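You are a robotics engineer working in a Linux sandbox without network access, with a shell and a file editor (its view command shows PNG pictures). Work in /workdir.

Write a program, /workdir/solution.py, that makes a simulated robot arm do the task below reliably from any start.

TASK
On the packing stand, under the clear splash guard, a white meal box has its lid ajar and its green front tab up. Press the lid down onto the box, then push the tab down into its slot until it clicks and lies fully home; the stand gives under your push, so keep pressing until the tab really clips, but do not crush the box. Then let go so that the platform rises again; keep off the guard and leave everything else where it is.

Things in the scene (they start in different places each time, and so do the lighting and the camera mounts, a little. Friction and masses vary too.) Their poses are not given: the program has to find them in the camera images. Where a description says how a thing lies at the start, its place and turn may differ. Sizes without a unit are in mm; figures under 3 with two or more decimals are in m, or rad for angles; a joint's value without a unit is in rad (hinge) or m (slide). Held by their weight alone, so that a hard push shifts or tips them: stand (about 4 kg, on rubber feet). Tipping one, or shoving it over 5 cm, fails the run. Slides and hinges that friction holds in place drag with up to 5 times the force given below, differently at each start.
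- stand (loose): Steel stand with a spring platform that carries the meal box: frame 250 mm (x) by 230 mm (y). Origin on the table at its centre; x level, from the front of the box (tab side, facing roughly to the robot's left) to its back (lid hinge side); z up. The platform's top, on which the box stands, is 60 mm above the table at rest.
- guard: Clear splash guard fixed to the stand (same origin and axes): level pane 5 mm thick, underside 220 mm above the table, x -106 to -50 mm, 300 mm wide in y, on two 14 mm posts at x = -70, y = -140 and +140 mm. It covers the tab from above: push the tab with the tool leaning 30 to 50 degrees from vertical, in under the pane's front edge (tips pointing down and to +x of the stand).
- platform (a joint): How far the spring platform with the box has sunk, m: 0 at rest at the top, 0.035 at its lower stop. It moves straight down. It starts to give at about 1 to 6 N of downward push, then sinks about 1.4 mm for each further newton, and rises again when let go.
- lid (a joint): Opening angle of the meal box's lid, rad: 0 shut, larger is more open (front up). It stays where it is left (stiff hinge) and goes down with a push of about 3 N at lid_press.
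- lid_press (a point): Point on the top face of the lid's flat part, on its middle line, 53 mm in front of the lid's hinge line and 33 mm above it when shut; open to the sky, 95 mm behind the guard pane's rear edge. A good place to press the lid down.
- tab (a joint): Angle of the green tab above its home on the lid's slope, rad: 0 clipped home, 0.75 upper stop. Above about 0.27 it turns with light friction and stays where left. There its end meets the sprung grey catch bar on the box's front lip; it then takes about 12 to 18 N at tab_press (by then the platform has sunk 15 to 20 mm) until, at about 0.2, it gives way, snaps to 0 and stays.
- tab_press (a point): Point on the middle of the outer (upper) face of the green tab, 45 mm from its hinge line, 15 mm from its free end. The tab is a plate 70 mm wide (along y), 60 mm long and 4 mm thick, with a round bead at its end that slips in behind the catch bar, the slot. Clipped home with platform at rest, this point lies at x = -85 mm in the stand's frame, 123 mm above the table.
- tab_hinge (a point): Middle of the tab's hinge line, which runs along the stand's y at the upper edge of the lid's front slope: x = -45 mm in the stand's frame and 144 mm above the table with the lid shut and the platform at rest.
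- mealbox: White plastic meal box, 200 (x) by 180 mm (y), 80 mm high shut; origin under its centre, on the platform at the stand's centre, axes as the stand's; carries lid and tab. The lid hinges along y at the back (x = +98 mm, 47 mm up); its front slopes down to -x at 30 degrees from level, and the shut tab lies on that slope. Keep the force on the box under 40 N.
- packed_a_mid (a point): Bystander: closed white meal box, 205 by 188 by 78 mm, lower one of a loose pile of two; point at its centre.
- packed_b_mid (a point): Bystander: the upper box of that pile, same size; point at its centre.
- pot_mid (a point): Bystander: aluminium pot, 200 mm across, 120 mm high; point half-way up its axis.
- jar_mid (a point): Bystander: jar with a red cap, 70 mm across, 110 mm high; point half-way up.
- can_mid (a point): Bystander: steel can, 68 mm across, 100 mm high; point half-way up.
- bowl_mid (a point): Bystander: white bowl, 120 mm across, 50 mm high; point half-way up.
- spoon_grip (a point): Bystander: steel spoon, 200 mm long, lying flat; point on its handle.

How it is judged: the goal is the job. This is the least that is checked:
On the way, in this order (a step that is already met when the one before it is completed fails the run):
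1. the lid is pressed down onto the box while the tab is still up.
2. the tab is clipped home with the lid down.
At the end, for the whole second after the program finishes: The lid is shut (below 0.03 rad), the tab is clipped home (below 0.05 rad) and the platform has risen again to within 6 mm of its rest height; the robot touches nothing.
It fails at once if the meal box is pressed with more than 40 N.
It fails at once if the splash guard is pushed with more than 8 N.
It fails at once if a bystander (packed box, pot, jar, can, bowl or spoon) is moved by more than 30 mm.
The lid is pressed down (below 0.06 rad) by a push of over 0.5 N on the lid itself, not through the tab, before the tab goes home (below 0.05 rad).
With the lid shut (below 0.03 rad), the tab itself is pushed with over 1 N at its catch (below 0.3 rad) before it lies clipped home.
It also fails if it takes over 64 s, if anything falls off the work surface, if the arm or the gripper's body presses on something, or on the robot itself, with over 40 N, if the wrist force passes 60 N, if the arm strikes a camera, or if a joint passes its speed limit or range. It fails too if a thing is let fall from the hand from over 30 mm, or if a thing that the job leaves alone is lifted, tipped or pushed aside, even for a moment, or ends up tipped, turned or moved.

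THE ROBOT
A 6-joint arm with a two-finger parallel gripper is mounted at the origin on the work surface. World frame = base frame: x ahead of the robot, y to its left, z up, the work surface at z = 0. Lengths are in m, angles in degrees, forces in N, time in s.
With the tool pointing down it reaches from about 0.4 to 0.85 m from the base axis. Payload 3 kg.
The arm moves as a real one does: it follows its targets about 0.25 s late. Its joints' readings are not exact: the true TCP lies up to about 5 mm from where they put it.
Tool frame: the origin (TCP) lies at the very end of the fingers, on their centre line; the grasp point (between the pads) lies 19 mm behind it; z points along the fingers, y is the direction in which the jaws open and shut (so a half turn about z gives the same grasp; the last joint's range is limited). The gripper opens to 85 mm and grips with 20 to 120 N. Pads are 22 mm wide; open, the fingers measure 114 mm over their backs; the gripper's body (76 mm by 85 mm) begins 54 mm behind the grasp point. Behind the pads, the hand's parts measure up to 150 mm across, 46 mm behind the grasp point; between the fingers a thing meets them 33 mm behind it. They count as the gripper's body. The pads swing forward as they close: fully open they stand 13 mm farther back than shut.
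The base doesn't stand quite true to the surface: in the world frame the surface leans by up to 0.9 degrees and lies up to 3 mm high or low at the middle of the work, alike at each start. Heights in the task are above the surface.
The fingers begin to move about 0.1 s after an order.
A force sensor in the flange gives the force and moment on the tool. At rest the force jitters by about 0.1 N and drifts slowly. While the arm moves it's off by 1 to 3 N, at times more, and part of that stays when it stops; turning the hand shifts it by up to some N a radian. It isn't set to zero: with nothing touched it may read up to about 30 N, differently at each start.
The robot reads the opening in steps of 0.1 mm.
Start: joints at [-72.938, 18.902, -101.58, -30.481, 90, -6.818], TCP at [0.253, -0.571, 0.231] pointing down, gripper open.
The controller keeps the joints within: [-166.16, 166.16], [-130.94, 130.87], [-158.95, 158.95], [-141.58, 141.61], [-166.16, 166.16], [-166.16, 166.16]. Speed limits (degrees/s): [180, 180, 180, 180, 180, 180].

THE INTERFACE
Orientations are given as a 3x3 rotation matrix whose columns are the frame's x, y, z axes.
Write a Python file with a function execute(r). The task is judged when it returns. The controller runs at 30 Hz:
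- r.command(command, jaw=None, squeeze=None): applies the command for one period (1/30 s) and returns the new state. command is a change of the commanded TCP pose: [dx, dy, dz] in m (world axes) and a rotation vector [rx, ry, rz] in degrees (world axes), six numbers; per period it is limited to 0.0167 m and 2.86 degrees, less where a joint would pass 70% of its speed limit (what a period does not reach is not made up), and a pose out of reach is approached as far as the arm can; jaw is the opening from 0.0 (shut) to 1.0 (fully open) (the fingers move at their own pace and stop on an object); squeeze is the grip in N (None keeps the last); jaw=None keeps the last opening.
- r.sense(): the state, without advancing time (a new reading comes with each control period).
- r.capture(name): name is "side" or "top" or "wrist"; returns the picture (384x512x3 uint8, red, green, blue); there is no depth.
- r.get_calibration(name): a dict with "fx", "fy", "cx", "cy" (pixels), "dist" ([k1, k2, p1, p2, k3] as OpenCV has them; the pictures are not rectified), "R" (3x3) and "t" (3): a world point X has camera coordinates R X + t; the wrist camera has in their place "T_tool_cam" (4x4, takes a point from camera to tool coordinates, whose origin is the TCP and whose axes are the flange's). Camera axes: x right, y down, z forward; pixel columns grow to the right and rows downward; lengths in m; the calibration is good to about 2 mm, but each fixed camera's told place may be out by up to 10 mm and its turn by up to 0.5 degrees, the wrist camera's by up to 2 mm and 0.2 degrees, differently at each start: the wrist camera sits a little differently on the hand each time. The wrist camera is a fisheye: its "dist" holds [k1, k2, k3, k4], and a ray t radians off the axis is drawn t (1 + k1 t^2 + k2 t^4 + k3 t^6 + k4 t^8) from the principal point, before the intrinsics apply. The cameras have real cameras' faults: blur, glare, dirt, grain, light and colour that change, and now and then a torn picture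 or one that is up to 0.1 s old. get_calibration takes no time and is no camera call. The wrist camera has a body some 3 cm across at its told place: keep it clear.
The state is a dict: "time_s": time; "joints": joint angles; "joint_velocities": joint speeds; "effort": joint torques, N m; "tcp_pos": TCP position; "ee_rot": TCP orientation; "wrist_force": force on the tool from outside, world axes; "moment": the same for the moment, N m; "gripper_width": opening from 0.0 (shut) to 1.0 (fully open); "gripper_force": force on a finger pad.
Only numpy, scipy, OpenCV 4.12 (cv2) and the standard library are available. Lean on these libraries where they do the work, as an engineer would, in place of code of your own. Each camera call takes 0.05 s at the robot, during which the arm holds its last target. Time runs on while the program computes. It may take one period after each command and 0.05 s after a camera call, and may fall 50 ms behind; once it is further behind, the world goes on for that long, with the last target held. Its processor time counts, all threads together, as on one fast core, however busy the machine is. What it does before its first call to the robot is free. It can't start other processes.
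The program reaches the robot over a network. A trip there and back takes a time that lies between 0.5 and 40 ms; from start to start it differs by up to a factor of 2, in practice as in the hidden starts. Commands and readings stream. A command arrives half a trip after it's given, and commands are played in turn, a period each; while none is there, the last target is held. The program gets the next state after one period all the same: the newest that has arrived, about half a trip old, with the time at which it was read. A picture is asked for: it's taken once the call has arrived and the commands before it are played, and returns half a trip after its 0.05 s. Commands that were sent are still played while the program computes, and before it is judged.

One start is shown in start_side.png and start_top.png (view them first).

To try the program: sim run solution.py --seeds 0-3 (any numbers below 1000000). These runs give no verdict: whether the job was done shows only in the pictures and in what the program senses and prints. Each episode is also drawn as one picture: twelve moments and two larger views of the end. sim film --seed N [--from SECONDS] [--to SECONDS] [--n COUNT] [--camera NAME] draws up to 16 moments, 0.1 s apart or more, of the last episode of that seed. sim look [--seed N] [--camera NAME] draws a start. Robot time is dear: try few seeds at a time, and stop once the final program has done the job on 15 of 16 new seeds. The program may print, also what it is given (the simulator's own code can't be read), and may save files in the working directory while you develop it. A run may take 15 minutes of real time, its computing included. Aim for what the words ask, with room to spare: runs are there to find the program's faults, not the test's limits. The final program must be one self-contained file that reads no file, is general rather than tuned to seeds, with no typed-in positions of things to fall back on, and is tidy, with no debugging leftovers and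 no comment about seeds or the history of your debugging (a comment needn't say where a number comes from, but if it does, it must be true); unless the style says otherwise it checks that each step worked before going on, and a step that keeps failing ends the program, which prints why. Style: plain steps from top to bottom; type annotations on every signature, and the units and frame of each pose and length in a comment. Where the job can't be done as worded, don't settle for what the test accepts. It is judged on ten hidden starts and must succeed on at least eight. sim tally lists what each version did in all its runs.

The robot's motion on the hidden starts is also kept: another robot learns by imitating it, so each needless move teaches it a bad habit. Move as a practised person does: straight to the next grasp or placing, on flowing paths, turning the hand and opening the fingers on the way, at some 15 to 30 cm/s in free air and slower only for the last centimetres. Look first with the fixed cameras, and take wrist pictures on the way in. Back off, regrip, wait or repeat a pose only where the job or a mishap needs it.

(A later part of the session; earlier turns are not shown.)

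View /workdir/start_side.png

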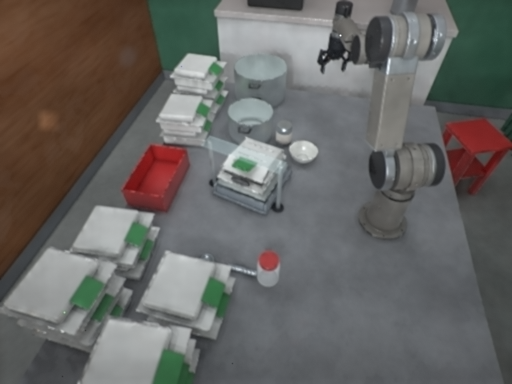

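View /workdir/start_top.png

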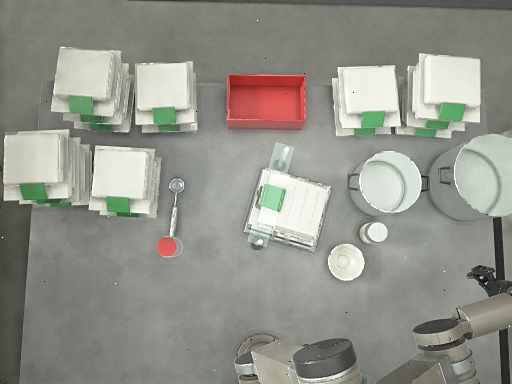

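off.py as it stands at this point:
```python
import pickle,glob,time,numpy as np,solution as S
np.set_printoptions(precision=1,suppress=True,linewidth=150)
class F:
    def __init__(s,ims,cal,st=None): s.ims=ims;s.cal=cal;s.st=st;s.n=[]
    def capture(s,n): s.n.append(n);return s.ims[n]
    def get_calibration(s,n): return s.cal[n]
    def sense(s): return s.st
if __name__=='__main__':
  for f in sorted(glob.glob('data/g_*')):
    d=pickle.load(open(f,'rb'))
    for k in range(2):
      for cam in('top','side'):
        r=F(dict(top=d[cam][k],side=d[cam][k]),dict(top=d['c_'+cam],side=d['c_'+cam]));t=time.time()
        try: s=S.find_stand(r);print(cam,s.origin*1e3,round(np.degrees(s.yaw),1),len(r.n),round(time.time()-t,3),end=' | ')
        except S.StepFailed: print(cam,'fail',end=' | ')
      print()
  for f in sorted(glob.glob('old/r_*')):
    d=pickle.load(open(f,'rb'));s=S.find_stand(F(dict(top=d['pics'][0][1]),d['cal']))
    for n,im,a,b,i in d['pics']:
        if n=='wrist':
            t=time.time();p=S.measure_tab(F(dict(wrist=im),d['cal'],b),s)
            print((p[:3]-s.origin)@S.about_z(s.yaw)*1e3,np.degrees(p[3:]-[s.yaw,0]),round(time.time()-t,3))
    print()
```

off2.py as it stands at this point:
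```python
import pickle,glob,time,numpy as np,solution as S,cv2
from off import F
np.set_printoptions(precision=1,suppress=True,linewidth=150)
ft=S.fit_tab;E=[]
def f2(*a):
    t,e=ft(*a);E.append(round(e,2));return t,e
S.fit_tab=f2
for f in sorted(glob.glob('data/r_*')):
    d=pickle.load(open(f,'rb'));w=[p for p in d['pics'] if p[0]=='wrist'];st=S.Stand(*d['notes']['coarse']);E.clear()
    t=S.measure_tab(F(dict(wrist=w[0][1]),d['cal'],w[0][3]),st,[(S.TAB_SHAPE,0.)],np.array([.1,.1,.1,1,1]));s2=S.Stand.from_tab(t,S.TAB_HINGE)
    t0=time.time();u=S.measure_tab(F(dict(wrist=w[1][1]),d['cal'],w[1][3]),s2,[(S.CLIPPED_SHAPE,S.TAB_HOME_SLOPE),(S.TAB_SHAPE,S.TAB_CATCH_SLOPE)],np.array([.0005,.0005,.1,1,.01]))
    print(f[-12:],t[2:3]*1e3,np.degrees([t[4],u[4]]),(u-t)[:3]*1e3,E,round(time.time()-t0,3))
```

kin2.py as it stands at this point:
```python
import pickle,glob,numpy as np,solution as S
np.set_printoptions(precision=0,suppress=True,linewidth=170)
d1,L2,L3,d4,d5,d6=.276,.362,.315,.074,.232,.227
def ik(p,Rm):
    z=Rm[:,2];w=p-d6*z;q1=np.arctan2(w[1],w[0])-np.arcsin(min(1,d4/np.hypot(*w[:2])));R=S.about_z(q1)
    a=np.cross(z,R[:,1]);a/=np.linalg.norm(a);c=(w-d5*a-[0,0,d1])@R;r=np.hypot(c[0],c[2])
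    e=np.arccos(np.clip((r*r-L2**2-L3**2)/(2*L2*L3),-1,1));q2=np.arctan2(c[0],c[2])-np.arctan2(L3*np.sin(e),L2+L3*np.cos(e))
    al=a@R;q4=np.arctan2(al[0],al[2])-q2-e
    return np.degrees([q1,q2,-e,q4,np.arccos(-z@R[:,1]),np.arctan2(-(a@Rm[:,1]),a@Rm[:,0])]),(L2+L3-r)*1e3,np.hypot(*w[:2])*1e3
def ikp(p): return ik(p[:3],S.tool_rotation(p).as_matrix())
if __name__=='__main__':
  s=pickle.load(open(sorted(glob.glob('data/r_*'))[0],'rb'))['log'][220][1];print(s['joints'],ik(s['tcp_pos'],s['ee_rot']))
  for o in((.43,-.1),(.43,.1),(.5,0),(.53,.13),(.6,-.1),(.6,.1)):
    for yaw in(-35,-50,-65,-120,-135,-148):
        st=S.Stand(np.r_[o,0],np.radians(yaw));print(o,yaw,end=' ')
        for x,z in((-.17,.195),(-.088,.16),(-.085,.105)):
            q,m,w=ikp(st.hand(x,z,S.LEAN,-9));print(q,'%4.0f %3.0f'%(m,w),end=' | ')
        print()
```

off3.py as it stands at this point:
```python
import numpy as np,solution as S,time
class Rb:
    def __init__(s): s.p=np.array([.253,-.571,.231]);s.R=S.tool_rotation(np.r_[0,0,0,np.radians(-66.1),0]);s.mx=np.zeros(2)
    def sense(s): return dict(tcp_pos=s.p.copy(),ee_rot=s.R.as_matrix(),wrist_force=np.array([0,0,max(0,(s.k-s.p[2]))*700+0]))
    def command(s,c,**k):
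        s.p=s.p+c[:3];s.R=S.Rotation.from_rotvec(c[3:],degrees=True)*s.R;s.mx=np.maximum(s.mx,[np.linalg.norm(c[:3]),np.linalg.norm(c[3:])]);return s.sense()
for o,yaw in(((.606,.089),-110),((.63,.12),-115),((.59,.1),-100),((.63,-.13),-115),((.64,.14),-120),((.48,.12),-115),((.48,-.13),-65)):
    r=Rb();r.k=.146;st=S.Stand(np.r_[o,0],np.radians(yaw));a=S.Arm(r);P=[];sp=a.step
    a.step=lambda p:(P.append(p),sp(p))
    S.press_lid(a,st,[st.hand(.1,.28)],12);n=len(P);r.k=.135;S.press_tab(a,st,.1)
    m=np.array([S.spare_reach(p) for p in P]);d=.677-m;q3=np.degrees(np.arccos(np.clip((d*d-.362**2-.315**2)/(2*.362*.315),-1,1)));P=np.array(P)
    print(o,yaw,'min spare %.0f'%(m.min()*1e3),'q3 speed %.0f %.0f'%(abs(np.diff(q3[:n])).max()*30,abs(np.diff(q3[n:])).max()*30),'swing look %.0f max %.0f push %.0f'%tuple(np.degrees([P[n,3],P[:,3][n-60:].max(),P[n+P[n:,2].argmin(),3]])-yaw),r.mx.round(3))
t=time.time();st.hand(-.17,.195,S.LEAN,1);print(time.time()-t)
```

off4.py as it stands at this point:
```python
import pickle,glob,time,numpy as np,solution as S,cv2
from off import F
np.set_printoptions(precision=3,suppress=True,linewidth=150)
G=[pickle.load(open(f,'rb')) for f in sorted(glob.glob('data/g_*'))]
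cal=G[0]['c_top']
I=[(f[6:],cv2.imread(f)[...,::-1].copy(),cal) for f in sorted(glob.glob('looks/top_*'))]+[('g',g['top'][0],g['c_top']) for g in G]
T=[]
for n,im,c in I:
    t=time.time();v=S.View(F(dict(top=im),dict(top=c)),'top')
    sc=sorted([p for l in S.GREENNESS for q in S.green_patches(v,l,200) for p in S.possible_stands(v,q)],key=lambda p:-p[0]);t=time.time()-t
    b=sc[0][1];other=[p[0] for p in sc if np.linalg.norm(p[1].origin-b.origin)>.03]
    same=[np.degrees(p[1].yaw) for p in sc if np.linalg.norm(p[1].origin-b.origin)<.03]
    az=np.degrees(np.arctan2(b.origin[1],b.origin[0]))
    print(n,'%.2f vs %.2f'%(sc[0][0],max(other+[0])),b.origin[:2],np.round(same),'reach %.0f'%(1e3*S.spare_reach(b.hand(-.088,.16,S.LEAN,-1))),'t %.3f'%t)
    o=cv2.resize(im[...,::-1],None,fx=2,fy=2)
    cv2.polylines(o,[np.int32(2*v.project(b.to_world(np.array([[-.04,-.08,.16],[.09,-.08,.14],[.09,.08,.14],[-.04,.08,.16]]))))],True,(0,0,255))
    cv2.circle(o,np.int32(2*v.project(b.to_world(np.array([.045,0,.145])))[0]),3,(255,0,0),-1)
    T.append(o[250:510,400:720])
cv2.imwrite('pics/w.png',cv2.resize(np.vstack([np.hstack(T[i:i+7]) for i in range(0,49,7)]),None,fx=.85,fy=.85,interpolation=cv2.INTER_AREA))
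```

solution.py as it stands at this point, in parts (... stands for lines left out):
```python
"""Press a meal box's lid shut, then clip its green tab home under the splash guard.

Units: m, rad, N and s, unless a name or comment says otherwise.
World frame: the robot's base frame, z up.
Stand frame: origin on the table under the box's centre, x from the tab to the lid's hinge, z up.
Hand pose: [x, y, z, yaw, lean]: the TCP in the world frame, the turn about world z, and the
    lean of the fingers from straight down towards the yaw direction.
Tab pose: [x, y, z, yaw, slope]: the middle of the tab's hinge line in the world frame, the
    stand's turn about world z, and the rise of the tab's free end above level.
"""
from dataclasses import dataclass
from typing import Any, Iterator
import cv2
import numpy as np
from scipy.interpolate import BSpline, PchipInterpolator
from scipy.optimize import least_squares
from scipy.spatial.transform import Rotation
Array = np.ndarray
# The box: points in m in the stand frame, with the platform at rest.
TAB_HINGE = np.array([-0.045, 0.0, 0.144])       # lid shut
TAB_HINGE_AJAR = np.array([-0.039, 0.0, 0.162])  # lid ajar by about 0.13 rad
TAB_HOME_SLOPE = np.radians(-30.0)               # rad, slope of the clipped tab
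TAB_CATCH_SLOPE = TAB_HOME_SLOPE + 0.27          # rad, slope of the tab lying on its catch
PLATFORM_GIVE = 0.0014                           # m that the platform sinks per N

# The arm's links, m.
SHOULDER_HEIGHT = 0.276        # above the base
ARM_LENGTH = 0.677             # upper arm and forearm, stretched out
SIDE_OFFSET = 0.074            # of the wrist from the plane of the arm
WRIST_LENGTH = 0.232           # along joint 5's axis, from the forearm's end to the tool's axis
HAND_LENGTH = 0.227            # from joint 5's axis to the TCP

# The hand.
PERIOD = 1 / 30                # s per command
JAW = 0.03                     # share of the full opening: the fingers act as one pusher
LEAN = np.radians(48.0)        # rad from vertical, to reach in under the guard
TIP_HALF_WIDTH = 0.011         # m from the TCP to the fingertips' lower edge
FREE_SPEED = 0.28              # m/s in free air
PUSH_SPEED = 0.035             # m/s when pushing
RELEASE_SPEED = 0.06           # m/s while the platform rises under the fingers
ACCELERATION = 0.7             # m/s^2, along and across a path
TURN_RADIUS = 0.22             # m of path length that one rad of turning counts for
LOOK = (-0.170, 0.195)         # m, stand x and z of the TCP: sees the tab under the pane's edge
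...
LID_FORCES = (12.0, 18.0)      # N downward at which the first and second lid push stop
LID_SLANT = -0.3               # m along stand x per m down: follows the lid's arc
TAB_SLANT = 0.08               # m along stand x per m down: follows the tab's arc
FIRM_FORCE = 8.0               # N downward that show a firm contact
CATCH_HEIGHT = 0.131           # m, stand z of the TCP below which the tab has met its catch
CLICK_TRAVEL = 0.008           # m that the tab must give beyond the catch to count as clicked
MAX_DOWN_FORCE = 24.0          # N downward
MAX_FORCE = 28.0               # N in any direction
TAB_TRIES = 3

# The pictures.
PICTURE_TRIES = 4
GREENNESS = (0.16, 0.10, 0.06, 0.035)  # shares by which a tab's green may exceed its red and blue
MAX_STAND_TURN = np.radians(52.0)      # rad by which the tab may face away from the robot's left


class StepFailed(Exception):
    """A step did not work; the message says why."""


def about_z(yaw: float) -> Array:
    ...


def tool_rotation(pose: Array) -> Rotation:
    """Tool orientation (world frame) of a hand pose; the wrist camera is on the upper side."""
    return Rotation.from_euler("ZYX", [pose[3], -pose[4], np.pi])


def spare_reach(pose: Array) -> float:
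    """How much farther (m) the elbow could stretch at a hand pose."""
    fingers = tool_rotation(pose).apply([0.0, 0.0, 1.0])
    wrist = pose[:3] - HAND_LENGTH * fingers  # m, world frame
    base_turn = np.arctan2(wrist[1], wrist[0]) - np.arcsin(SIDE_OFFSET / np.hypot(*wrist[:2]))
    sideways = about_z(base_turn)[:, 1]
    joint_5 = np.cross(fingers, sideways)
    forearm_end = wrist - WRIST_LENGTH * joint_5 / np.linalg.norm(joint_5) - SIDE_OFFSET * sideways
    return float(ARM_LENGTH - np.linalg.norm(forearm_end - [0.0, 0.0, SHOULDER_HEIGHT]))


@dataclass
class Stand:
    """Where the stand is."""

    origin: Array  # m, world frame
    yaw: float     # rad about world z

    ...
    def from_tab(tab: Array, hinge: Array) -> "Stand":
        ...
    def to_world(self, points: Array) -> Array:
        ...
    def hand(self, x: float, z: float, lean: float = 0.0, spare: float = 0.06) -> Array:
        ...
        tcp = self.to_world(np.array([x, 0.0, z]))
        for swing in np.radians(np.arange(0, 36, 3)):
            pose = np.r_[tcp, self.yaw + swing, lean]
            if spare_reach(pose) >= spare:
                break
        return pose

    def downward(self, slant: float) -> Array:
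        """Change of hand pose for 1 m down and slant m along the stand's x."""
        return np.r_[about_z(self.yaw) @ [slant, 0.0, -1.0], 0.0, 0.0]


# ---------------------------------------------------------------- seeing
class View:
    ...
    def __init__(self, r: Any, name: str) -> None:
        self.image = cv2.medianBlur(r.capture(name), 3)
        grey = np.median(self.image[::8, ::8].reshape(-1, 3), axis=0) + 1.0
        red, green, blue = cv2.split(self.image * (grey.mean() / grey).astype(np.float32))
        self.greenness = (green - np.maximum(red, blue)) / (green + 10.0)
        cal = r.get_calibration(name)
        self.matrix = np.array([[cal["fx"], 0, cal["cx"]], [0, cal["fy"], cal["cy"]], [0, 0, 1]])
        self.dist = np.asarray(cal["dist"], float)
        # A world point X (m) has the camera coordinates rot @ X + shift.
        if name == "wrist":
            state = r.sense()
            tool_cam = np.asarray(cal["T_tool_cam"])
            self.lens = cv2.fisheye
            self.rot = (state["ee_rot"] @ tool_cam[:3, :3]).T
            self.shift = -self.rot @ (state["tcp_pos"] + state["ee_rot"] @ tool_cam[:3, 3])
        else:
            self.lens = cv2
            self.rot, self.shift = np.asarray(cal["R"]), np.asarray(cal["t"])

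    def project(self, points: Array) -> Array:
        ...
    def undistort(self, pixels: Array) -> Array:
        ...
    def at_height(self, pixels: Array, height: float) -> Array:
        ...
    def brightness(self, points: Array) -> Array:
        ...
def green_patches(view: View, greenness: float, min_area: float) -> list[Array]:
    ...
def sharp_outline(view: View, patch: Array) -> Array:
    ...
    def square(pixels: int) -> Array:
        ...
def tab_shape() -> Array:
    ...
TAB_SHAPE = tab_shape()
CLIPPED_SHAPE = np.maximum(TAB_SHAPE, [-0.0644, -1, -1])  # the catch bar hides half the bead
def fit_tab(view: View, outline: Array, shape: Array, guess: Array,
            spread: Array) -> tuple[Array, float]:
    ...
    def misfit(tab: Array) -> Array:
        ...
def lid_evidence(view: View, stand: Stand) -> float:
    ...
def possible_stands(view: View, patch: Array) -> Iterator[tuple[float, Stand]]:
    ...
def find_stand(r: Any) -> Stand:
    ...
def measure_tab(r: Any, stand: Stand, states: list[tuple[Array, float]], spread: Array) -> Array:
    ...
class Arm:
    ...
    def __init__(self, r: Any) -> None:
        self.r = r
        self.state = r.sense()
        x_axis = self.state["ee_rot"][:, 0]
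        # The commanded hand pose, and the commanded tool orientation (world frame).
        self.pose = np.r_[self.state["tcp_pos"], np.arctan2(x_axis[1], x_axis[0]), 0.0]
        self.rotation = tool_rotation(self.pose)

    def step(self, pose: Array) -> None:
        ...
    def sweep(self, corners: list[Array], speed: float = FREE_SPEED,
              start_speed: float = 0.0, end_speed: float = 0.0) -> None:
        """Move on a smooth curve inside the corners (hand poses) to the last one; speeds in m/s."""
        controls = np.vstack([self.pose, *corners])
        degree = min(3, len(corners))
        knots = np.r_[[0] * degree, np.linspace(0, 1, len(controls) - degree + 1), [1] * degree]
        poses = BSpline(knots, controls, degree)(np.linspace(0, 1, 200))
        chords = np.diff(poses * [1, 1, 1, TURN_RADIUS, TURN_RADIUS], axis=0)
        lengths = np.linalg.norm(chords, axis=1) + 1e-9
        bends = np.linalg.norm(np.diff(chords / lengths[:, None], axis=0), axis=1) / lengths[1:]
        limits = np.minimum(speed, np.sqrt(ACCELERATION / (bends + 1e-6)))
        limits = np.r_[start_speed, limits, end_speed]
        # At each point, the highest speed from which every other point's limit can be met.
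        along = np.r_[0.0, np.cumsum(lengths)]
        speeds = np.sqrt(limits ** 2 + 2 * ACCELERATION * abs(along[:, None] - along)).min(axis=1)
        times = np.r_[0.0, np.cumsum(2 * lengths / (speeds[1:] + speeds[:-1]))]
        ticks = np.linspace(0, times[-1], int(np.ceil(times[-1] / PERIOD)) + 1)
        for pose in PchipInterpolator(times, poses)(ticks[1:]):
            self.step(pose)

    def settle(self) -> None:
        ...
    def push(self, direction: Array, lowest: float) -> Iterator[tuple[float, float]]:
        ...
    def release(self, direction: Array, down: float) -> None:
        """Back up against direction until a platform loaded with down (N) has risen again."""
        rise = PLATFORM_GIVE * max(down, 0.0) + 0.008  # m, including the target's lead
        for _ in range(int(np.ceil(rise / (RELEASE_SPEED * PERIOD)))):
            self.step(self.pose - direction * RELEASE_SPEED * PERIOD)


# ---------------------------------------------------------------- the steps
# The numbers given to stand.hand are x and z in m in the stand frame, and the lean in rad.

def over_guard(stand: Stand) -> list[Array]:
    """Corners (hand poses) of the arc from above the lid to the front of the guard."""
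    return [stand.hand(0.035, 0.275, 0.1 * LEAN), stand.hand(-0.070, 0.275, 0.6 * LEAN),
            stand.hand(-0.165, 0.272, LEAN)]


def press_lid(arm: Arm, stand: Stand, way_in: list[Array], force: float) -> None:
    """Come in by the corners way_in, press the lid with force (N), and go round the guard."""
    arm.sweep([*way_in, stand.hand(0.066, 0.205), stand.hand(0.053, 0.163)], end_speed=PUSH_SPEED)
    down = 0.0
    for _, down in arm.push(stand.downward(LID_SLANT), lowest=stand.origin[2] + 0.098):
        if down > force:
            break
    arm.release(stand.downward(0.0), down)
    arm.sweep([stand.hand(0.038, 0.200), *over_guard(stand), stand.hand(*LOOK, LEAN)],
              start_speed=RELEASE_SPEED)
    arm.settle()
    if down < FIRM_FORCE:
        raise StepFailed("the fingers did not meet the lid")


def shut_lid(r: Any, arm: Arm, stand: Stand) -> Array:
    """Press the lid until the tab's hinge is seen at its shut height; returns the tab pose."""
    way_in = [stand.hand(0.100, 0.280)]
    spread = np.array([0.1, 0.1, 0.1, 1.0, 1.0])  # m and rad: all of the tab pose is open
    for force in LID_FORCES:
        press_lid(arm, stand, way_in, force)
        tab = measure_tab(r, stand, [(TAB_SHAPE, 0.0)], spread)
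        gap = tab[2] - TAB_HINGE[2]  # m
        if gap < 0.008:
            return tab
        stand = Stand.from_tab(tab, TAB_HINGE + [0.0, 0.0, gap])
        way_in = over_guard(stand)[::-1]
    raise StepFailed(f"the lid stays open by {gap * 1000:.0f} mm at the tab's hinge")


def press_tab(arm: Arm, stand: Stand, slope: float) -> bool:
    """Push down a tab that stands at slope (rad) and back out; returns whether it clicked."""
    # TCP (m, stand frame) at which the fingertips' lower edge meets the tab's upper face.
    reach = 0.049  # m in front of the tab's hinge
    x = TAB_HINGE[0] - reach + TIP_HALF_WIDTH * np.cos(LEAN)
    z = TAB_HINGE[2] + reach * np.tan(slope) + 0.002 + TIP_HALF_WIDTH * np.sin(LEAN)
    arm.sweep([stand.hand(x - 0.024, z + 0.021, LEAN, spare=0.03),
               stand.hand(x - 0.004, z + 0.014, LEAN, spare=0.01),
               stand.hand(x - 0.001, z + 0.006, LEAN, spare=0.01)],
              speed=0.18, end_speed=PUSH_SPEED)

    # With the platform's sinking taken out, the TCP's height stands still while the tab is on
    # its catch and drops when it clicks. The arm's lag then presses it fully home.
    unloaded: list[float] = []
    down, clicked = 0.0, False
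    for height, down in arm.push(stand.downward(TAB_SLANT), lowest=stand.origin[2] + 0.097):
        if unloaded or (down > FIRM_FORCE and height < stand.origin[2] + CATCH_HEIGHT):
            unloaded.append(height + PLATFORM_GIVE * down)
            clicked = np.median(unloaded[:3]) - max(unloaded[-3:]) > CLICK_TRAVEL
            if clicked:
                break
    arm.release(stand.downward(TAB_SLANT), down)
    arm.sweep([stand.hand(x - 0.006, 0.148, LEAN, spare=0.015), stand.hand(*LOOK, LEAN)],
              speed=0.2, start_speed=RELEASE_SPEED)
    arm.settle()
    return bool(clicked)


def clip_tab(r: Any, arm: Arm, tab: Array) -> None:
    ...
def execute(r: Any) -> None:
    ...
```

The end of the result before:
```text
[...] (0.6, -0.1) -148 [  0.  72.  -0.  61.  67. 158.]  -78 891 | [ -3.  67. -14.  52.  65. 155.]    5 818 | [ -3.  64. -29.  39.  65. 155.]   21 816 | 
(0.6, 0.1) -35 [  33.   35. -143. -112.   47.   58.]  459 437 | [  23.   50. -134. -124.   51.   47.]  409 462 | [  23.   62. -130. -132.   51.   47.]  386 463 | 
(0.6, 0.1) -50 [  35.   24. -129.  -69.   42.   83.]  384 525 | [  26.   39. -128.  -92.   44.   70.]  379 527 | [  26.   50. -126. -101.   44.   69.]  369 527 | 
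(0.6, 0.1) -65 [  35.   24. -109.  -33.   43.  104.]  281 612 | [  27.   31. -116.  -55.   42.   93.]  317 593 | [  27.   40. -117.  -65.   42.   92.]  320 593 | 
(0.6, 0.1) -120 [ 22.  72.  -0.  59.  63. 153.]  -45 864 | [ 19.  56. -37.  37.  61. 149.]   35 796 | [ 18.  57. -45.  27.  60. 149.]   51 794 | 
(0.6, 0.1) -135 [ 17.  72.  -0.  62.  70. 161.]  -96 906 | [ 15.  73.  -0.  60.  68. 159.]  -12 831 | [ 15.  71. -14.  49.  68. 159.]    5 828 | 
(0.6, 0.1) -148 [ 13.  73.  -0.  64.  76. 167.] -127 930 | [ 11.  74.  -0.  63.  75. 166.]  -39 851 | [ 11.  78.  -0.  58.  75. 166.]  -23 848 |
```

```bash
cd /workdir; cat > off5.py <<'E'
import pickle,glob,time,numpy as np,solution as S,cv2
from off import F
np.set_printoptions(precision=2,suppress=True,linewidth=150)
cal=pickle.load(open(sorted(glob.glob('data/g_*'))[0],'rb'))['c_top']
S.MAX_STAND_TURN=np.radians(91)
for f in sorted(glob.glob('looks/top_*')):
    v=S.View(F(dict(top=cv2.imread(f)[...,::-1].copy()),dict(top=cal)),'top')
    sc=sorted([p for l in S.GREENNESS for q in S.green_patches(v,l,200) for p in S.possible_stands(v,q)],key=lambda p:-p[0])
    o=[p for p in sc if np.linalg.norm(p[1].origin-[.52,0,0])>.22 and np.degrees(p[1].yaw)<-15]
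    if o and o[0][0]>.5: print(f,round(sc[0][0],2),round(o[0][0],2),o[0][1].origin,round(np.degrees(o[0][1].yaw)))
T=[]
for n in(11,118,126,123):
    im=cv2.imread(f'looks/top_{n}.png');v=S.View(F(dict(top=im[...,::-1].copy()),dict(top=cal)),'top')
    T.append(np.vstack([cv2.resize(x[130:260,190:330],None,fx=3,fy=3) for x in(im,cv2.cvtColor(np.uint8(np.clip(v.greenness*1500+60,0,255)),8))]))
    if n==11: print(v.image[200:215:3,215:245:3].transpose(2,0,1),np.median(v.image.reshape(-1,3),0),v.greenness[206,215:245:2])
cv2.imwrite('pics/w.png',np.hstack(T))
E
python3 off5.py
```

View /workdir/pics/w.png

```text
looks/top_111.png 0.94 0.78 [0.5  0.45 0.  ] -16
looks/top_140.png 0.94 0.79 [0.52 0.42 0.  ] -18
[[[243 252 235 227 227 227 228 200 213 210]
  [240 251 236 225 225 226 226 195 204 229]
  [234 242 233 222 224 224 225 190 199 242]
  [255 228 223 221 222 223 222 188 208 245]
  [254 214 222 219 220 221 221 184 200 249]]

 [[249 255 253 254 254 254 254 249 249 226]
  [245 255 253 254 253 254 254 248 240 244]
  [241 255 254 253 253 253 254 247 246 248]
  [255 250 251 253 253 253 254 247 252 249]
  [255 243 251 252 253 253 254 243 238 251]]

 [[249 255 245 238 237 237 236 211 218 204]
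  [244 255 244 234 235 235 235 206 206 222]
  [236 248 241 231 233 233 233 202 208 235]
  [254 235 231 229 231 232 232 200 214 239]
  [255 223 230 228 229 230 230 193 199 244]]] [215. 220. 207.] [-0.04 -0.06 -0.01 -0.01  0.03  0.02  0.02  0.02  0.02  0.02  0.07  0.12  0.1   0.06 -0.03]
```

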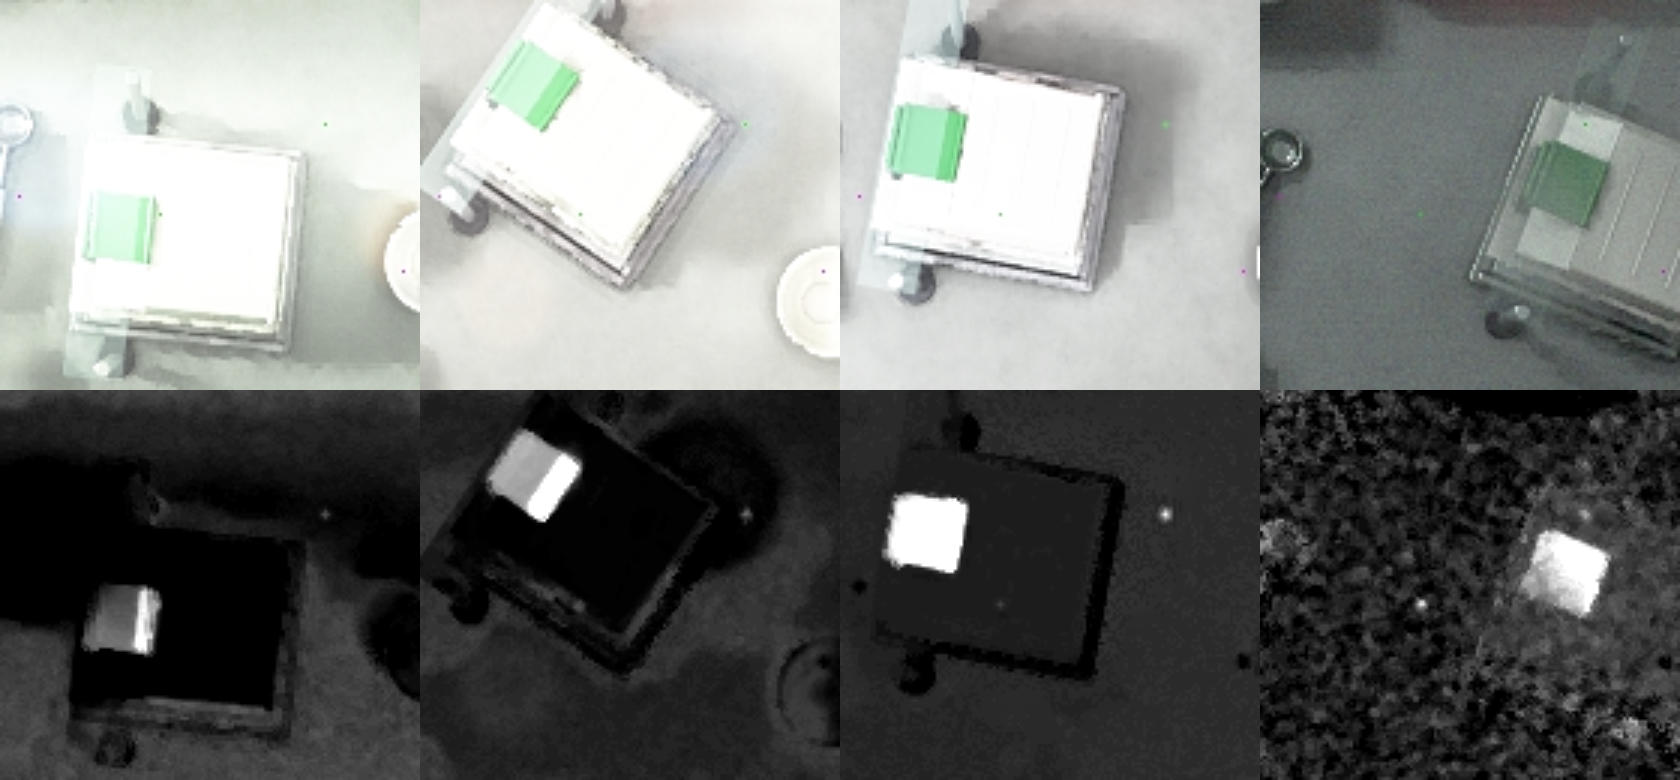

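```bash
cd /workdir; python3 - <<'E'
s=open('solution.py').read()
def R(a,b):
    global s
    assert s.count(a)==1,a
    s=s.replace(a,b)
def B(a,b,new):
    global s
    i=s.index(a);j=s.index(b,i);s=s[:i]+new+s[j:]
R("np.radians(52.0)","np.radians(66.0)")
R("grey = np.median(self.image[::8, ::8].reshape(-1, 3), axis=0) + 1.0","white = np.percentile(self.image[::8, ::8].reshape(-1, 3), 95, axis=0) + 1.0")
R("(grey.mean() / grey)","(white.mean() / white)")
B('Hand pose: [x','Tab pose','''Hand pose: [x, y, z, yaw, lean, tilt]: the TCP in the world frame, the turn about world z, the
    lean of the fingers from straight down towards the yaw direction, and their sideways tilt
    within the flat plane of the hand.
''')
B("# The arm's links","# The hand.",'''# The arm's links, m.
SHOULDER_HEIGHT = 0.276        # above the base
UPPER_ARM = 0.362
FOREARM = 0.315
SIDE_OFFSET = 0.074            # of the wrist from the plane of the arm
WRIST_LENGTH = 0.232           # along joint 5's axis, from the forearm's end to the tool's axis
HAND_LENGTH = 0.227            # from joint 5's axis to the TCP

''')
R('''TIP_HALF_WIDTH =''','''MAX_LEAN = np.radians(49.0)    # rad from vertical, lean and tilt together
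TIP_HALF_WIDTH =''')
R('[pose[3], -pose[4], np.pi])','[pose[3], -pose[4], np.pi + pose[5]])')
B('def spare_reach','@dataclass','''def joint_room(pose: Array) -> float:
    """Room (degrees) that the tightest of joints 3, 4 and 6 has left at a hand pose."""
    # Directions, and points in m, in the world frame.
    tool_x, tool_y, fingers = tool_rotation(pose).as_matrix().T
    wrist = pose[:3] - HAND_LENGTH * fingers
    base_turn = np.arctan2(wrist[1], wrist[0]) - np.arcsin(SIDE_OFFSET / np.hypot(*wrist[:2]))
    ahead, sideways, _ = about_z(base_turn).T
    axis_5 = np.cross(fingers, sideways)
    axis_5 /= np.linalg.norm(axis_5)
    forearm_end = wrist - WRIST_LENGTH * axis_5
    # The triangle of upper arm and forearm, m in the plane of the arm.
    out, up = forearm_end @ ahead, forearm_end[2] - SHOULDER_HEIGHT
    cosine = (out ** 2 + up ** 2 - UPPER_ARM ** 2 - FOREARM ** 2) / (2 * UPPER_ARM * FOREARM)
    if cosine > 1.0:
        return float(-100.0 * (cosine - 1.0))  # out of reach
    bend = np.arccos(max(cosine, -1.0))
    forearm = np.arctan2(out, up) + np.arctan2(UPPER_ARM * np.sin(bend),
                                               FOREARM + UPPER_ARM * np.cos(bend))
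    joint_4 = np.arctan2(axis_5 @ ahead, axis_5[2]) - forearm
    joint_6 = np.arctan2(axis_5 @ tool_y, axis_5 @ tool_x)
    bend, joint_4, joint_6 = np.degrees(np.abs([bend, joint_4, joint_6]))
    # An almost straight elbow has to turn fast, so that end of its range counts for less.
    return float(min(bend / 5.0, 156.0 - bend, 141.0 - joint_4, 166.0 - joint_6))


''')
B('    def hand(','    def downward','''    def hand(self, x: float, z: float, lean: float = 0.0, tilt: float = 0.0) -> Array:
        """Hand pose with the TCP at x, z (m, stand frame) on the stand's middle plane."""
        lean = min(lean, np.arccos(np.cos(MAX_LEAN) / np.cos(tilt)))
        return np.r_[self.to_world(np.array([x, 0.0, z])), self.yaw, lean, tilt]

    def least_tilt(self, places: list[tuple[float, float]], room: float) -> float:
        """The least tilt (rad) that leaves the joints room (degrees), or else the most room.

        places are the x and z (m, stand frame) to which the leaning hand has to take the TCP.
        """
        rooms = {}
        for tilt in np.radians(sorted(range(-30, 31, 2), key=abs)):
            rooms[tilt] = min(joint_room(self.hand(x, z, LEAN, tilt)) for x, z in places)
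            if rooms[tilt] >= room:
                break
        return float(max(rooms, key=rooms.get))

''')
R("[slant, 0.0, -1.0], 0.0, 0.0]","[slant, 0.0, -1.0], 0.0, 0.0, 0.0]")
R("np.arctan2(x_axis[1], x_axis[0]), 0.0]","np.arctan2(x_axis[1], x_axis[0]), 0.0, 0.0]")
R("poses * [1, 1, 1, TURN_RADIUS, TURN_RADIUS]","poses * np.repeat([1.0, TURN_RADIUS], 3)")
R("and the lean in rad.","then lean and tilt in rad.")
B('def over_guard','def press_lid','''def look_pose(stand: Stand) -> Array:
    """Hand pose in front of the guard, from which the wrist camera sees the whole tab."""
    return stand.hand(*LOOK, LEAN, stand.least_tilt([LOOK], room=10.0))


def over_guard(stand: Stand, tilt: float) -> list[Array]:
    """Corners (hand poses) of the arc from above the lid to the front, where tilt (rad) is due."""
    return [stand.hand(0.035, 0.275, 0.1 * LEAN), stand.hand(-0.070, 0.275, 0.6 * LEAN, 0.6 * tilt),
            stand.hand(-0.165, 0.272, LEAN, tilt)]


''')
R('''    arm.sweep([*way_in, stand.hand(0.066''','''    look = look_pose(stand)
    arm.sweep([*way_in, stand.hand(0.066''')
R('''*over_guard(stand), stand.hand(*LOOK, LEAN)],
              start_speed''','''*over_guard(stand, look[5]), look],
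              start_speed''')
R("over_guard(stand)[::-1]","over_guard(stand, arm.pose[5])[::-1]")
B('    # TCP (m, stand frame) at which','\n    # With the platform','''    look = arm.pose
    tilt = stand.least_tilt([(-0.095, 0.170), (-0.085, 0.105)], room=3.0)
    if abs(tilt) > MAX_PUSH_TILT:
        raise StepFailed("the arm cannot reach in under the guard with the stand turned this way")
    # The fingertips' lower edge meets the tab this far (m) in front of its hinge. A tilt brings
    # one corner of the gripper's body nearer to the guard, so the hand then stays farther out.
    reach = 0.049 + 0.012 * abs(tilt)
    # The TCP at that moment, m in the stand frame.
    x = TAB_HINGE[0] - reach + TIP_HALF_WIDTH * np.cos(LEAN)
    z = TAB_HINGE[2] + reach * np.tan(slope) + 0.002 + TIP_HALF_WIDTH * np.sin(LEAN)
    way_in = [(x - 0.024, z + 0.021), (x - 0.004, z + 0.014), (x - 0.001, z + 0.006)]
    arm.sweep([stand.hand(*place, LEAN, tilt) for place in way_in],
              speed=0.18, end_speed=PUSH_SPEED)
''')
R("stand.hand(x - 0.006, 0.148, LEAN, spare=0.015), stand.hand(*LOOK, LEAN)]","stand.hand(x - 0.006, 0.148, LEAN, tilt), stand.hand(*LOOK, LEAN, look[5])]")
R("TAB_TRIES = 3\n","MAX_PUSH_TILT = np.radians(21.0)  # rad: any more and the gripper's body may meet the guard\nTAB_TRIES = 3\n")
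open('solution.py','w').write(s)
E
sed -i "s/,'reach %.0f'%(1e3\*S.spare_reach(b.hand(-.088,.16,S.LEAN,-1)))/,'tilt',np.degrees([S.look_pose(b)[5],b.least_tilt([(-.095,.17),(-.085,.105)],3)])/" off4.py; python3 off4.py; python3 off2.py 2>&1 | head -11
cat > off3.py <<'E'
import numpy as np,solution as S,time
from kin2 import ikp
np.set_printoptions(precision=0,suppress=True,linewidth=190)
al=np.arange(0,200,3.);hf=np.where(al<38,11,np.where(al<73,19.5,38));w=np.where(al<38,9,np.where(al<73,25,42))
H=np.vstack([np.c_[s*hf,t*w,-al] for s in(-1,0,.5,.75,1) for t in(-1,1)]+[[[s*38,t*42,-73] for s in np.linspace(0,1,9) for t in(-1,1)]]+[[[82+15*np.cos(a),18,-142+15*np.sin(a)] for a in np.linspace(0,6.28,12)]]+[np.c_[s*14+0*al[17:37],t*np.linspace(25,68,20),-al[17:37]] for s in(-1,1) for t in(-1,1)])/1e3
class Rb:
    def __init__(s): s.p=np.array([.253,-.571,.231]);s.R=S.tool_rotation(np.r_[0,0,0,np.radians(-66.1),0,0])
    def sense(s): return dict(tcp_pos=s.p.copy(),ee_rot=s.R.as_matrix(),wrist_force=np.array([0,0,max(0,(s.k-s.p[2]))*700+0]))
    def command(s,c,**k):
        s.p=s.p+c[:3];s.R=S.Rotation.from_rotvec(c[3:],degrees=True)*s.R;return s.sense()
for o in((.43,-.1),(.43,.1),(.5,0),(.53,.13),(.6,-.1),(.6,.1)):
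  for yaw in(-35,-50,-65,-90,-120,-135,-148):
    r=Rb();r.k=.146;st=S.Stand(np.r_[o,0],np.radians(yaw));a=S.Arm(r);P=[];sp=a.step
    a.step=lambda p:(P.append(p),sp(p))
    S.press_lid(a,st,[st.hand(.1,.28)],12);n=len(P);r.k=.139
    try:S.press_tab(a,st,.1)
    except S.StepFailed: print(o,yaw,'NO');continue
    Q=np.array([ikp(p)[0] for p in P]);P=np.array(P)
    C=[np.linalg.norm(np.maximum(abs((S.tool_rotation(p).apply(H)+p[:3]-st.origin)@S.about_z(st.yaw)*1e3-[-78,0,222.5])-[28,150,2.5],0),axis=1).min() for p in P]
    print(o,yaw,'tilt',np.degrees([P[n,5],P[n+P[n:,2].argmin(),5]]),'min',Q.min(0)[2:],'max',Q.max(0)[2:],'speed',abs(np.diff(Q,axis=0)).max(0)*30,'clear %.0f %.0f'%(min(C[:n]),min(C[n:])))
t=time.time();st.least_tilt([(-.095,.17),(-.085,.105)],300);print(time.time()-t)
E
python3 off3.py
```

```text
top_100.png 0.93 vs 0.35 [ 0.529 -0.144] [-112. -115. -115. -115.] tilt [0. 0.] t 0.075
top_101.png 0.92 vs 0.27 [0.508 0.059] [-59. -58. -57. -57.] tilt [0. 0.] t 0.033
top_102.png 0.92 vs 0.33 [ 0.462 -0.035] [-125. -124. -123. -121.] tilt [0. 0.] t 0.047
top_103.png 0.93 vs 0.27 [0.485 0.08 ] [-100. -101. -101. -101.] tilt [0. 0.] t 0.033
top_104.png 0.91 vs 0.27 [ 0.431 -0.083] [-121. -124. -122. -122.] tilt [0. 0.] t 0.032
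top_105.png 0.93 vs 0.24 [0.521 0.084] [-90. -89. -90.] tilt [0. 0.] t 0.038
top_106.png 0.96 vs 0.22 [ 0.561 -0.024] [-45. -43. -45. -45.] tilt [-14.  -4.] t 0.042
top_107.png 0.93 vs 0.33 [ 0.59  -0.106] [-82. -83. -82. -81.] tilt [0. 0.] t 0.042
top_108.png 0.93 vs 0.29 [ 0.529 -0.01 ] [-40. -39. -40. -39.] tilt [-22. -10.] t 0.049
top_109.png 0.93 vs 0.19 [0.453 0.113] [-105. -106. -106. -107.] tilt [0. 0.] t 0.118
top_11.png 0.87 vs 0.15 [0.466 0.076] [-94. -94.] tilt [0. 0.] t 0.027
top_110.png 0.94 vs 0.30 [ 0.535 -0.004] [-78. -79. -77. -77.] tilt [0. 0.] t 0.035
top_111.png 0.93 vs 0.29 [ 0.575 -0.113] [-86. -90. -80.] tilt [0. 0.] t 0.040
top_112.png 0.90 vs 0.49 [ 0.478 -0.015] [-124. -126. -124.] tilt [0. 0.] t 0.043
top_113.png 0.94 vs 0.49 [0.513 0.073] [-65. -63. -63.] tilt [0. 0.] t 0.028
top_114.png 0.93 vs 0.15 [ 0.439 -0.001] [-90. -90. -86. -90.] tilt [0. 0.] t 0.043
top_115.png 0.90 vs 0.41 [0.561 0.053] [-60. -61. -60.] tilt [0. 0.] t 0.038
top_116.png 0.93 vs 0.21 [ 0.556 -0.003] [-72. -72. -70. -72.] tilt [0. 0.] t 0.046
top_117.png 0.94 vs 0.35 [ 0.591 -0.02 ] [-81. -80. -81. -79.] tilt [0. 0.] t 0.036
top_118.png 0.91 vs 0.40 [0.574 0.097] [-123. -124. -123.] tilt [22.  0.] t 0.040
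top_119.png 0.94 vs 0.27 [0.585 0.116] [-104. -102. -102. -103.] tilt [8. 0.] t 0.033
top_120.png 0.92 vs 0.25 [0.525 0.121] [-100. -100. -101. -100.] tilt [0. 0.] t 0.046
top_121.png 0.94 vs 0.29 [0.604 0.002] [-84. -85. -85. -85.] tilt [0. 0.] t 0.028
top_122.png 0.91 vs 0.31 [0.485 0.084] [-101.  -99.  -98. -101.] tilt [0. 0.] t 0.027
top_123.png 0.90 vs 0.29 [ 0.488 -0.098] [-113. -113. -136.] tilt [0. 0.] t 0.035
top_124.png 0.94 vs 0.13 [ 0.501 -0.004] [-73. -74. -73. -72.] tilt [0. 0.] t 0.029
top_125.png 0.92 vs 0.25 [0.531 0.005] [-101. -100. -100.] tilt [0. 0.] t 0.034
top_126.png 0.92 vs 0.27 [0.545 0.112] [-101.  -99.  -99.  -90.] tilt [0. 0.] t 0.041
top_127.png 0.94 vs 0.19 [0.583 0.044] [-80. -79. -77. -79.] tilt [0. 0.] t 0.039
top_128.png 0.92 vs 0.41 [0.508 0.139] [-117. -119. -117. -119.] tilt [14.  0.] t 0.035
top_129.png 0.94 vs 0.42 [ 0.546 -0.009] [-50. -49. -50.] tilt [-6.  0.] t 0.034
top_130.png 0.93 vs 0.31 [0.439 0.106] [-106. -105. -106.  -96.] tilt [0. 0.] t 0.046
top_131.png 0.93 vs 0.15 [0.539 0.044] [-81. -81. -81. -82.] tilt [0. 0.] t 0.052
top_132.png 0.93 vs 0.31 [0.506 0.024] [-79. -76. -77. -76.] tilt [0. 0.] t 0.045
top_133.png 0.94 vs 0.38 [ 0.49 -0.06] [-90. -86. -86. -85.] tilt [0. 0.] t 0.039
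top_134.png 0.93 vs 0.19 [0.557 0.132] [-77. -78. -78. -74.] tilt [0. 0.] t 0.034
top_135.png 0.93 vs 0.14 [ 0.504 -0.048] [-81. -82. -83. -81.] tilt [0. 0.] t 0.034
top_136.png 0.92 vs 0.33 [0.481 0.063] [-107. -108. -106. -108.] tilt [0. 0.] t 0.035
top_137.png 0.93 vs 0.46 [ 0.471 -0.057] [-146. -144. -146. -144.] tilt [30.  0.] t 0.049
top_138.png 0.91 vs 0.27 [ 0.556 -0.114] [-67. -67. -67. -66.] tilt [0. 0.] t 0.027
top_139.png 0.96 vs 0.39 [0.517 0.039] [-90. -90. -90. -90.] tilt [0. 0.] t 0.086
top_140.png 0.95 vs 0.28 [ 0.489 -0.033] [-56. -57. -57. -56.] tilt [-8. -2.] t 0.036
top_141.png 0.91 vs 0.41 [0.501 0.056] [-78. -78. -78.] tilt [0. 0.] t 0.031
top_142.png 0.92 vs 0.18 [0.557 0.043] [-90. -94. -90. -95.] tilt [0. 0.] t 0.037
top_143.png 0.92 vs 0.41 [0.492 0.061] [-101. -102. -101. -102.] tilt [0. 0.] t 0.131
top_144.png 0.92 vs 0.32 [ 0.455 -0.038] [-115. -115. -117. -115.] tilt [0. 0.] t 0.110
top_145.png 0.92 vs 0.17 [ 0.517 -0.091] [-73. -75. -75. -75.] tilt [0. 0.] t 0.166
top_146.png 0.89 vs 0.30 [ 0.521 -0.046] [-68. -69. -68.] tilt [0. 0.] t 0.150
top_147.png 0.93 vs 0.25 [ 0.543 -0.007] [-86. -85. -90. -90.] tilt [0. 0.] t 0.185
g 0.90 vs 0.32 [ 0.572 -0.058] [-102. -103. -103. -100.] tilt [0. 0.] t 0.126
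g 0.94 vs 0.32 [0.586 0.103] [-89. -89. -89. -89.] tilt [0. 0.] t 0.101
g 0.92 vs 0.30 [ 0.564 -0.093] [-106. -108. -108. -106.] tilt [0. 0.] t 0.090
g 0.93 vs 0.27 [ 0.612 -0.104] [-104. -103. -105. -104.] tilt [0. 0.] t 0.025
g 0.92 vs 0.16 [ 0.617 -0.13 ] [-72. -72. -70.] tilt [0. 0.] t 0.029
g 0.93 vs 0.32 [ 0.503 -0.099] [-92. -87. -87. -92.] tilt [0. 0.] t 0.023
g 0.91 vs 0.47 [0.541 0.028] [ -99. -102.  -98. -100.] tilt [0. 0.] t 0.026
g 0.91 vs 0.30 [0.604 0.088] [-112. -110. -109. -109.] tilt [16.  0.] t 0.023
46978508.pkl [142.8] [  6.1 -14.7] [0.2 0.5 0.6] [0.23, 1.47, 0.43] 0.072
30943508.pkl [145.] [  0.4 -30.2] [-0.2 -0.3 -1.4] [0.37, 0.41, 1.45] 0.014
74858359.pkl [143.] [  2.3 -30.1] [0.1 0.2 0.4] [0.32, 0.46, 1.29] 0.016
18130374.pkl [140.8] [  7.6 -30. ] [-0.1  0.4  0.4] [0.31, 0.49, 1.14] 0.02
44285795.pkl [140.7] [  3.2 -29.9] [0.  0.4 0.4] [0.25, 0.43, 1.1] 0.02
48976192.pkl [141.9] [ -0.4 -30.1] [-0.2 -0.1  0.4] [0.29, 0.41, 1.3] 0.023
20614848.pkl [143.1] [  6.4 -30.3] [ 0.4 -0.5 -0.2] [0.26, 0.45, 1.54] 0.022
29432558.pkl [143.7] [  6.9 -30. ] [-0.3  0.3 -0.6] [0.37, 0.54, 1.32] 0.019
Traceback (most recent call last):
  File "/workdir/off2.py", line 9, in <module>
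    d=pickle.load(open(f,'rb'));w=[p for p in d['pics'] if p[0]=='wrist'];st=S.Stand(*d['notes']['coarse']);E.clear()
(0.43, -0.1) -35 NO
(0.43, -0.1) -50 NO
(0.43, -0.1) -65 tilt [-12. -14.] min [-153.  -88.   41.   -7.] max [-102.  -22.   90.  101.] speed [54. 55. 25. 89. 53. 78.] clear 41 2
(0.43, -0.1) -90 tilt [0. 0.] min [-142.  -65.   43.   -7.] max [-102.  -14.   90.  119.] speed [51. 40. 30. 70. 50. 62.] clear 42 8
(0.43, -0.1) -120 tilt [0. 0.] min [-145.  -63.   52.   -7.] max [-87.  17.  90. 143.] speed [47. 49. 61. 72. 44. 59.] clear 42 8
(0.43, -0.1) -135 tilt [0. 0.] min [-147.  -63.   59.   -7.] max [-70.  29.  90. 151.] speed [41. 59. 80. 79. 37. 65.] clear 42 8
(0.43, -0.1) -148 tilt [24.  0.] min [-148.  -64.   50.   -7.] max [-79.  22.  90. 156.] speed [41. 47. 58. 80. 46. 70.] clear 40 8
(0.43, 0.1) -35 tilt [-16. -18.] min [-153.  -84.   41.   -7.] max [-102.  -19.   90.   99.] speed [53. 54. 30. 87. 53. 82.] clear 40 0
(0.43, 0.1) -50 tilt [-0. -2.] min [-153. -100.   42.   -7.] max [-102.  -30.   90.  104.] speed [54. 54. 31. 87. 51. 63.] clear 42 8
(0.43, 0.1) -65 tilt [0. 0.] min [-141.  -62.   43.   -7.] max [-102.  -12.   90.  120.] speed [51. 40. 32. 67. 50. 62.] clear 42 8
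(0.43, 0.1) -90 tilt [0. 0.] min [-145.  -63.   51.   -7.] max [-92.  14.  90. 140.] speed [48. 46. 57. 70. 45. 52.] clear 42 8
(0.43, 0.1) -120 tilt [20. -0.] min [-148.  -64.   52.   -7.] max [-79.  21.  90. 156.] speed [41. 51. 65. 82. 45. 62.] clear 40 8
(0.43, 0.1) -135 tilt [-30.   0.] min [-149.  -64.   70.   -7.] max [-31.  57.  96. 162.] speed [ 41.  78. 120.  97.  34.  68.] clear 40 8
(0.43, 0.1) -148 NO
(0.5, 0) -35 NO
(0.5, 0) -50 tilt [-10.  -2.] min [-153. -135.   41.   -7.] max [-102.  -31.   90.   89.] speed [ 47.  95.  32. 156.  52.  63.] clear 41 8
(0.5, 0) -65 tilt [0. 0.] min [-143.  -98.   42.   -7.] max [-102.  -31.   90.  100.] speed [46. 46. 25. 79. 50. 54.] clear 42 8
(0.5, 0) -90 tilt [0. 0.] min [-133.  -59.   45.   -7.] max [-100.   -0.   90.  127.] speed [44. 34. 39. 55. 48. 53.] clear 42 8
(0.5, 0) -120 tilt [0. 0.] min [-136.  -60.   57.   -7.] max [-57.  33.  90. 149.] speed [37. 59. 88. 78. 38. 58.] clear 42 8
(0.5, 0) -135 tilt [18. -0.] min [-138.  -61.   53.   -7.] max [-61.  28.  90. 156.] speed [35. 55. 80. 77. 43. 63.] clear 40 8
(0.5, 0) -148 tilt [30. -0.] min [-139.  -61.   50.   -7.] max [-53.  36.  90. 163.] speed [33. 49. 67. 80. 45. 67.] clear 40 8
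(0.53, 0.13) -35 tilt [-6.  0.] min [-148. -135.   42.   -7.] max [-102.  -31.   90.   78.] speed [ 43.  76.  40. 118.  52.  48.] clear 41 8
(0.53, 0.13) -50 tilt [0. 0.] min [-137.  -97.   42.   -7.] max [-102.  -31.   90.   94.] speed [42. 40. 27. 68. 50. 47.] clear 42 8
(0.53, 0.13) -65 tilt [0. 0.] min [-125.  -59.   43.   -7.] max [-102.  -18.   90.  113.] speed [41. 31. 27. 55. 49. 51.] clear 42 8
(0.53, 0.13) -90 tilt [0. 0.] min [-128.  -56.   50.   -7.] max [-71.  18.  90. 137.] speed [38. 43. 63. 68. 45. 46.] clear 42 8
(0.53, 0.13) -120 tilt [18. -0.] min [-132.  -58.   52.   -7.] max [-49.  33.  90. 154.] speed [35. 57. 87. 72. 44. 56.] clear 40 8
(0.53, 0.13) -135 tilt [30.  0.] min [-134.  -58.   49.   -7.] max [-32.  45.  90. 162.] speed [36. 53. 78. 77. 45. 61.] clear 40 8
(0.53, 0.13) -148 NO
(0.6, -0.1) -35 tilt [-28. -16.] min [-146. -136.   41.   -7.] max [-96. -29.  90.  55.] speed [ 33.  78.  51. 121.  51.  49.] clear 40 1
(0.6, -0.1) -50 tilt [-0. -2.] min [-146. -135.   49.   -7.] max [-98. -29.  90.  52.] speed [37. 65. 57. 85. 47. 21.] clear 42 8
(0.6, -0.1) -65 tilt [0. 0.] min [-134. -110.   43.   -7.] max [-100.  -30.   90.   77.] speed [38. 38. 41. 52. 50. 33.] clear 42 8
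(0.6, -0.1) -90 tilt [0. 0.] min [-111.  -51.   43.   -7.] max [-98. -16.  90. 112.] speed [37. 27. 23. 48. 49. 46.] clear 42 8
(0.6, -0.1) -120 tilt [4. 0.] min [-115.  -51.   52.   -7.] max [-49.  26.  90. 139.] speed [34. 49. 80. 75. 45. 54.] clear 42 8
(0.6, -0.1) -135 tilt [20.  0.] min [-117.  -52.   47.   -7.] max [-40.  34.  90. 147.] speed [32. 48. 73. 62. 48. 60.] clear 40 8
(0.6, -0.1) -148 tilt [30.  4.] min [-119.  -53.   46.   -7.] max [-19.  47.  90. 155.] speed [29. 46. 68. 66. 49. 64.] clear 40 7
(0.6, 0.1) -35 tilt [0. 0.] min [-143. -132.   47.   -7.] max [-99. -31.  90.  58.] speed [38. 57. 53. 69. 49. 24.] clear 42 8
(0.6, 0.1) -50 tilt [0. 0.] min [-130. -102.   42.   -7.] max [-102.  -31.   90.   83.] speed [38. 35. 36. 54. 50. 36.] clear 42 8
(0.6, 0.1) -65 tilt [0. 0.] min [-118.  -66.   42.   -7.] max [-102.  -28.   90.  104.] speed [37. 27. 22. 50. 49. 45.] clear 42 8
(0.6, 0.1) -90 tilt [0. 0.] min [-121.  -51.   47.   -7.] max [-65.  16.  90. 131.] speed [35. 38. 59. 66. 46. 45.] clear 42 8
(0.6, 0.1) -120 tilt [24.  0.] min [-125.  -52.   46.   -7.] max [-33.  39.  90. 150.] speed [32. 45. 68. 61. 48. 53.] clear 40 8
(0.6, 0.1) -135 tilt [30. 10.] min [-127.  -53.   48.   -7.] max [-14.  49.  90. 159.] speed [32. 55. 89. 70. 47. 58.] clear 40 5
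(0.6, 0.1) -148 NO
0.00812983512878418
```

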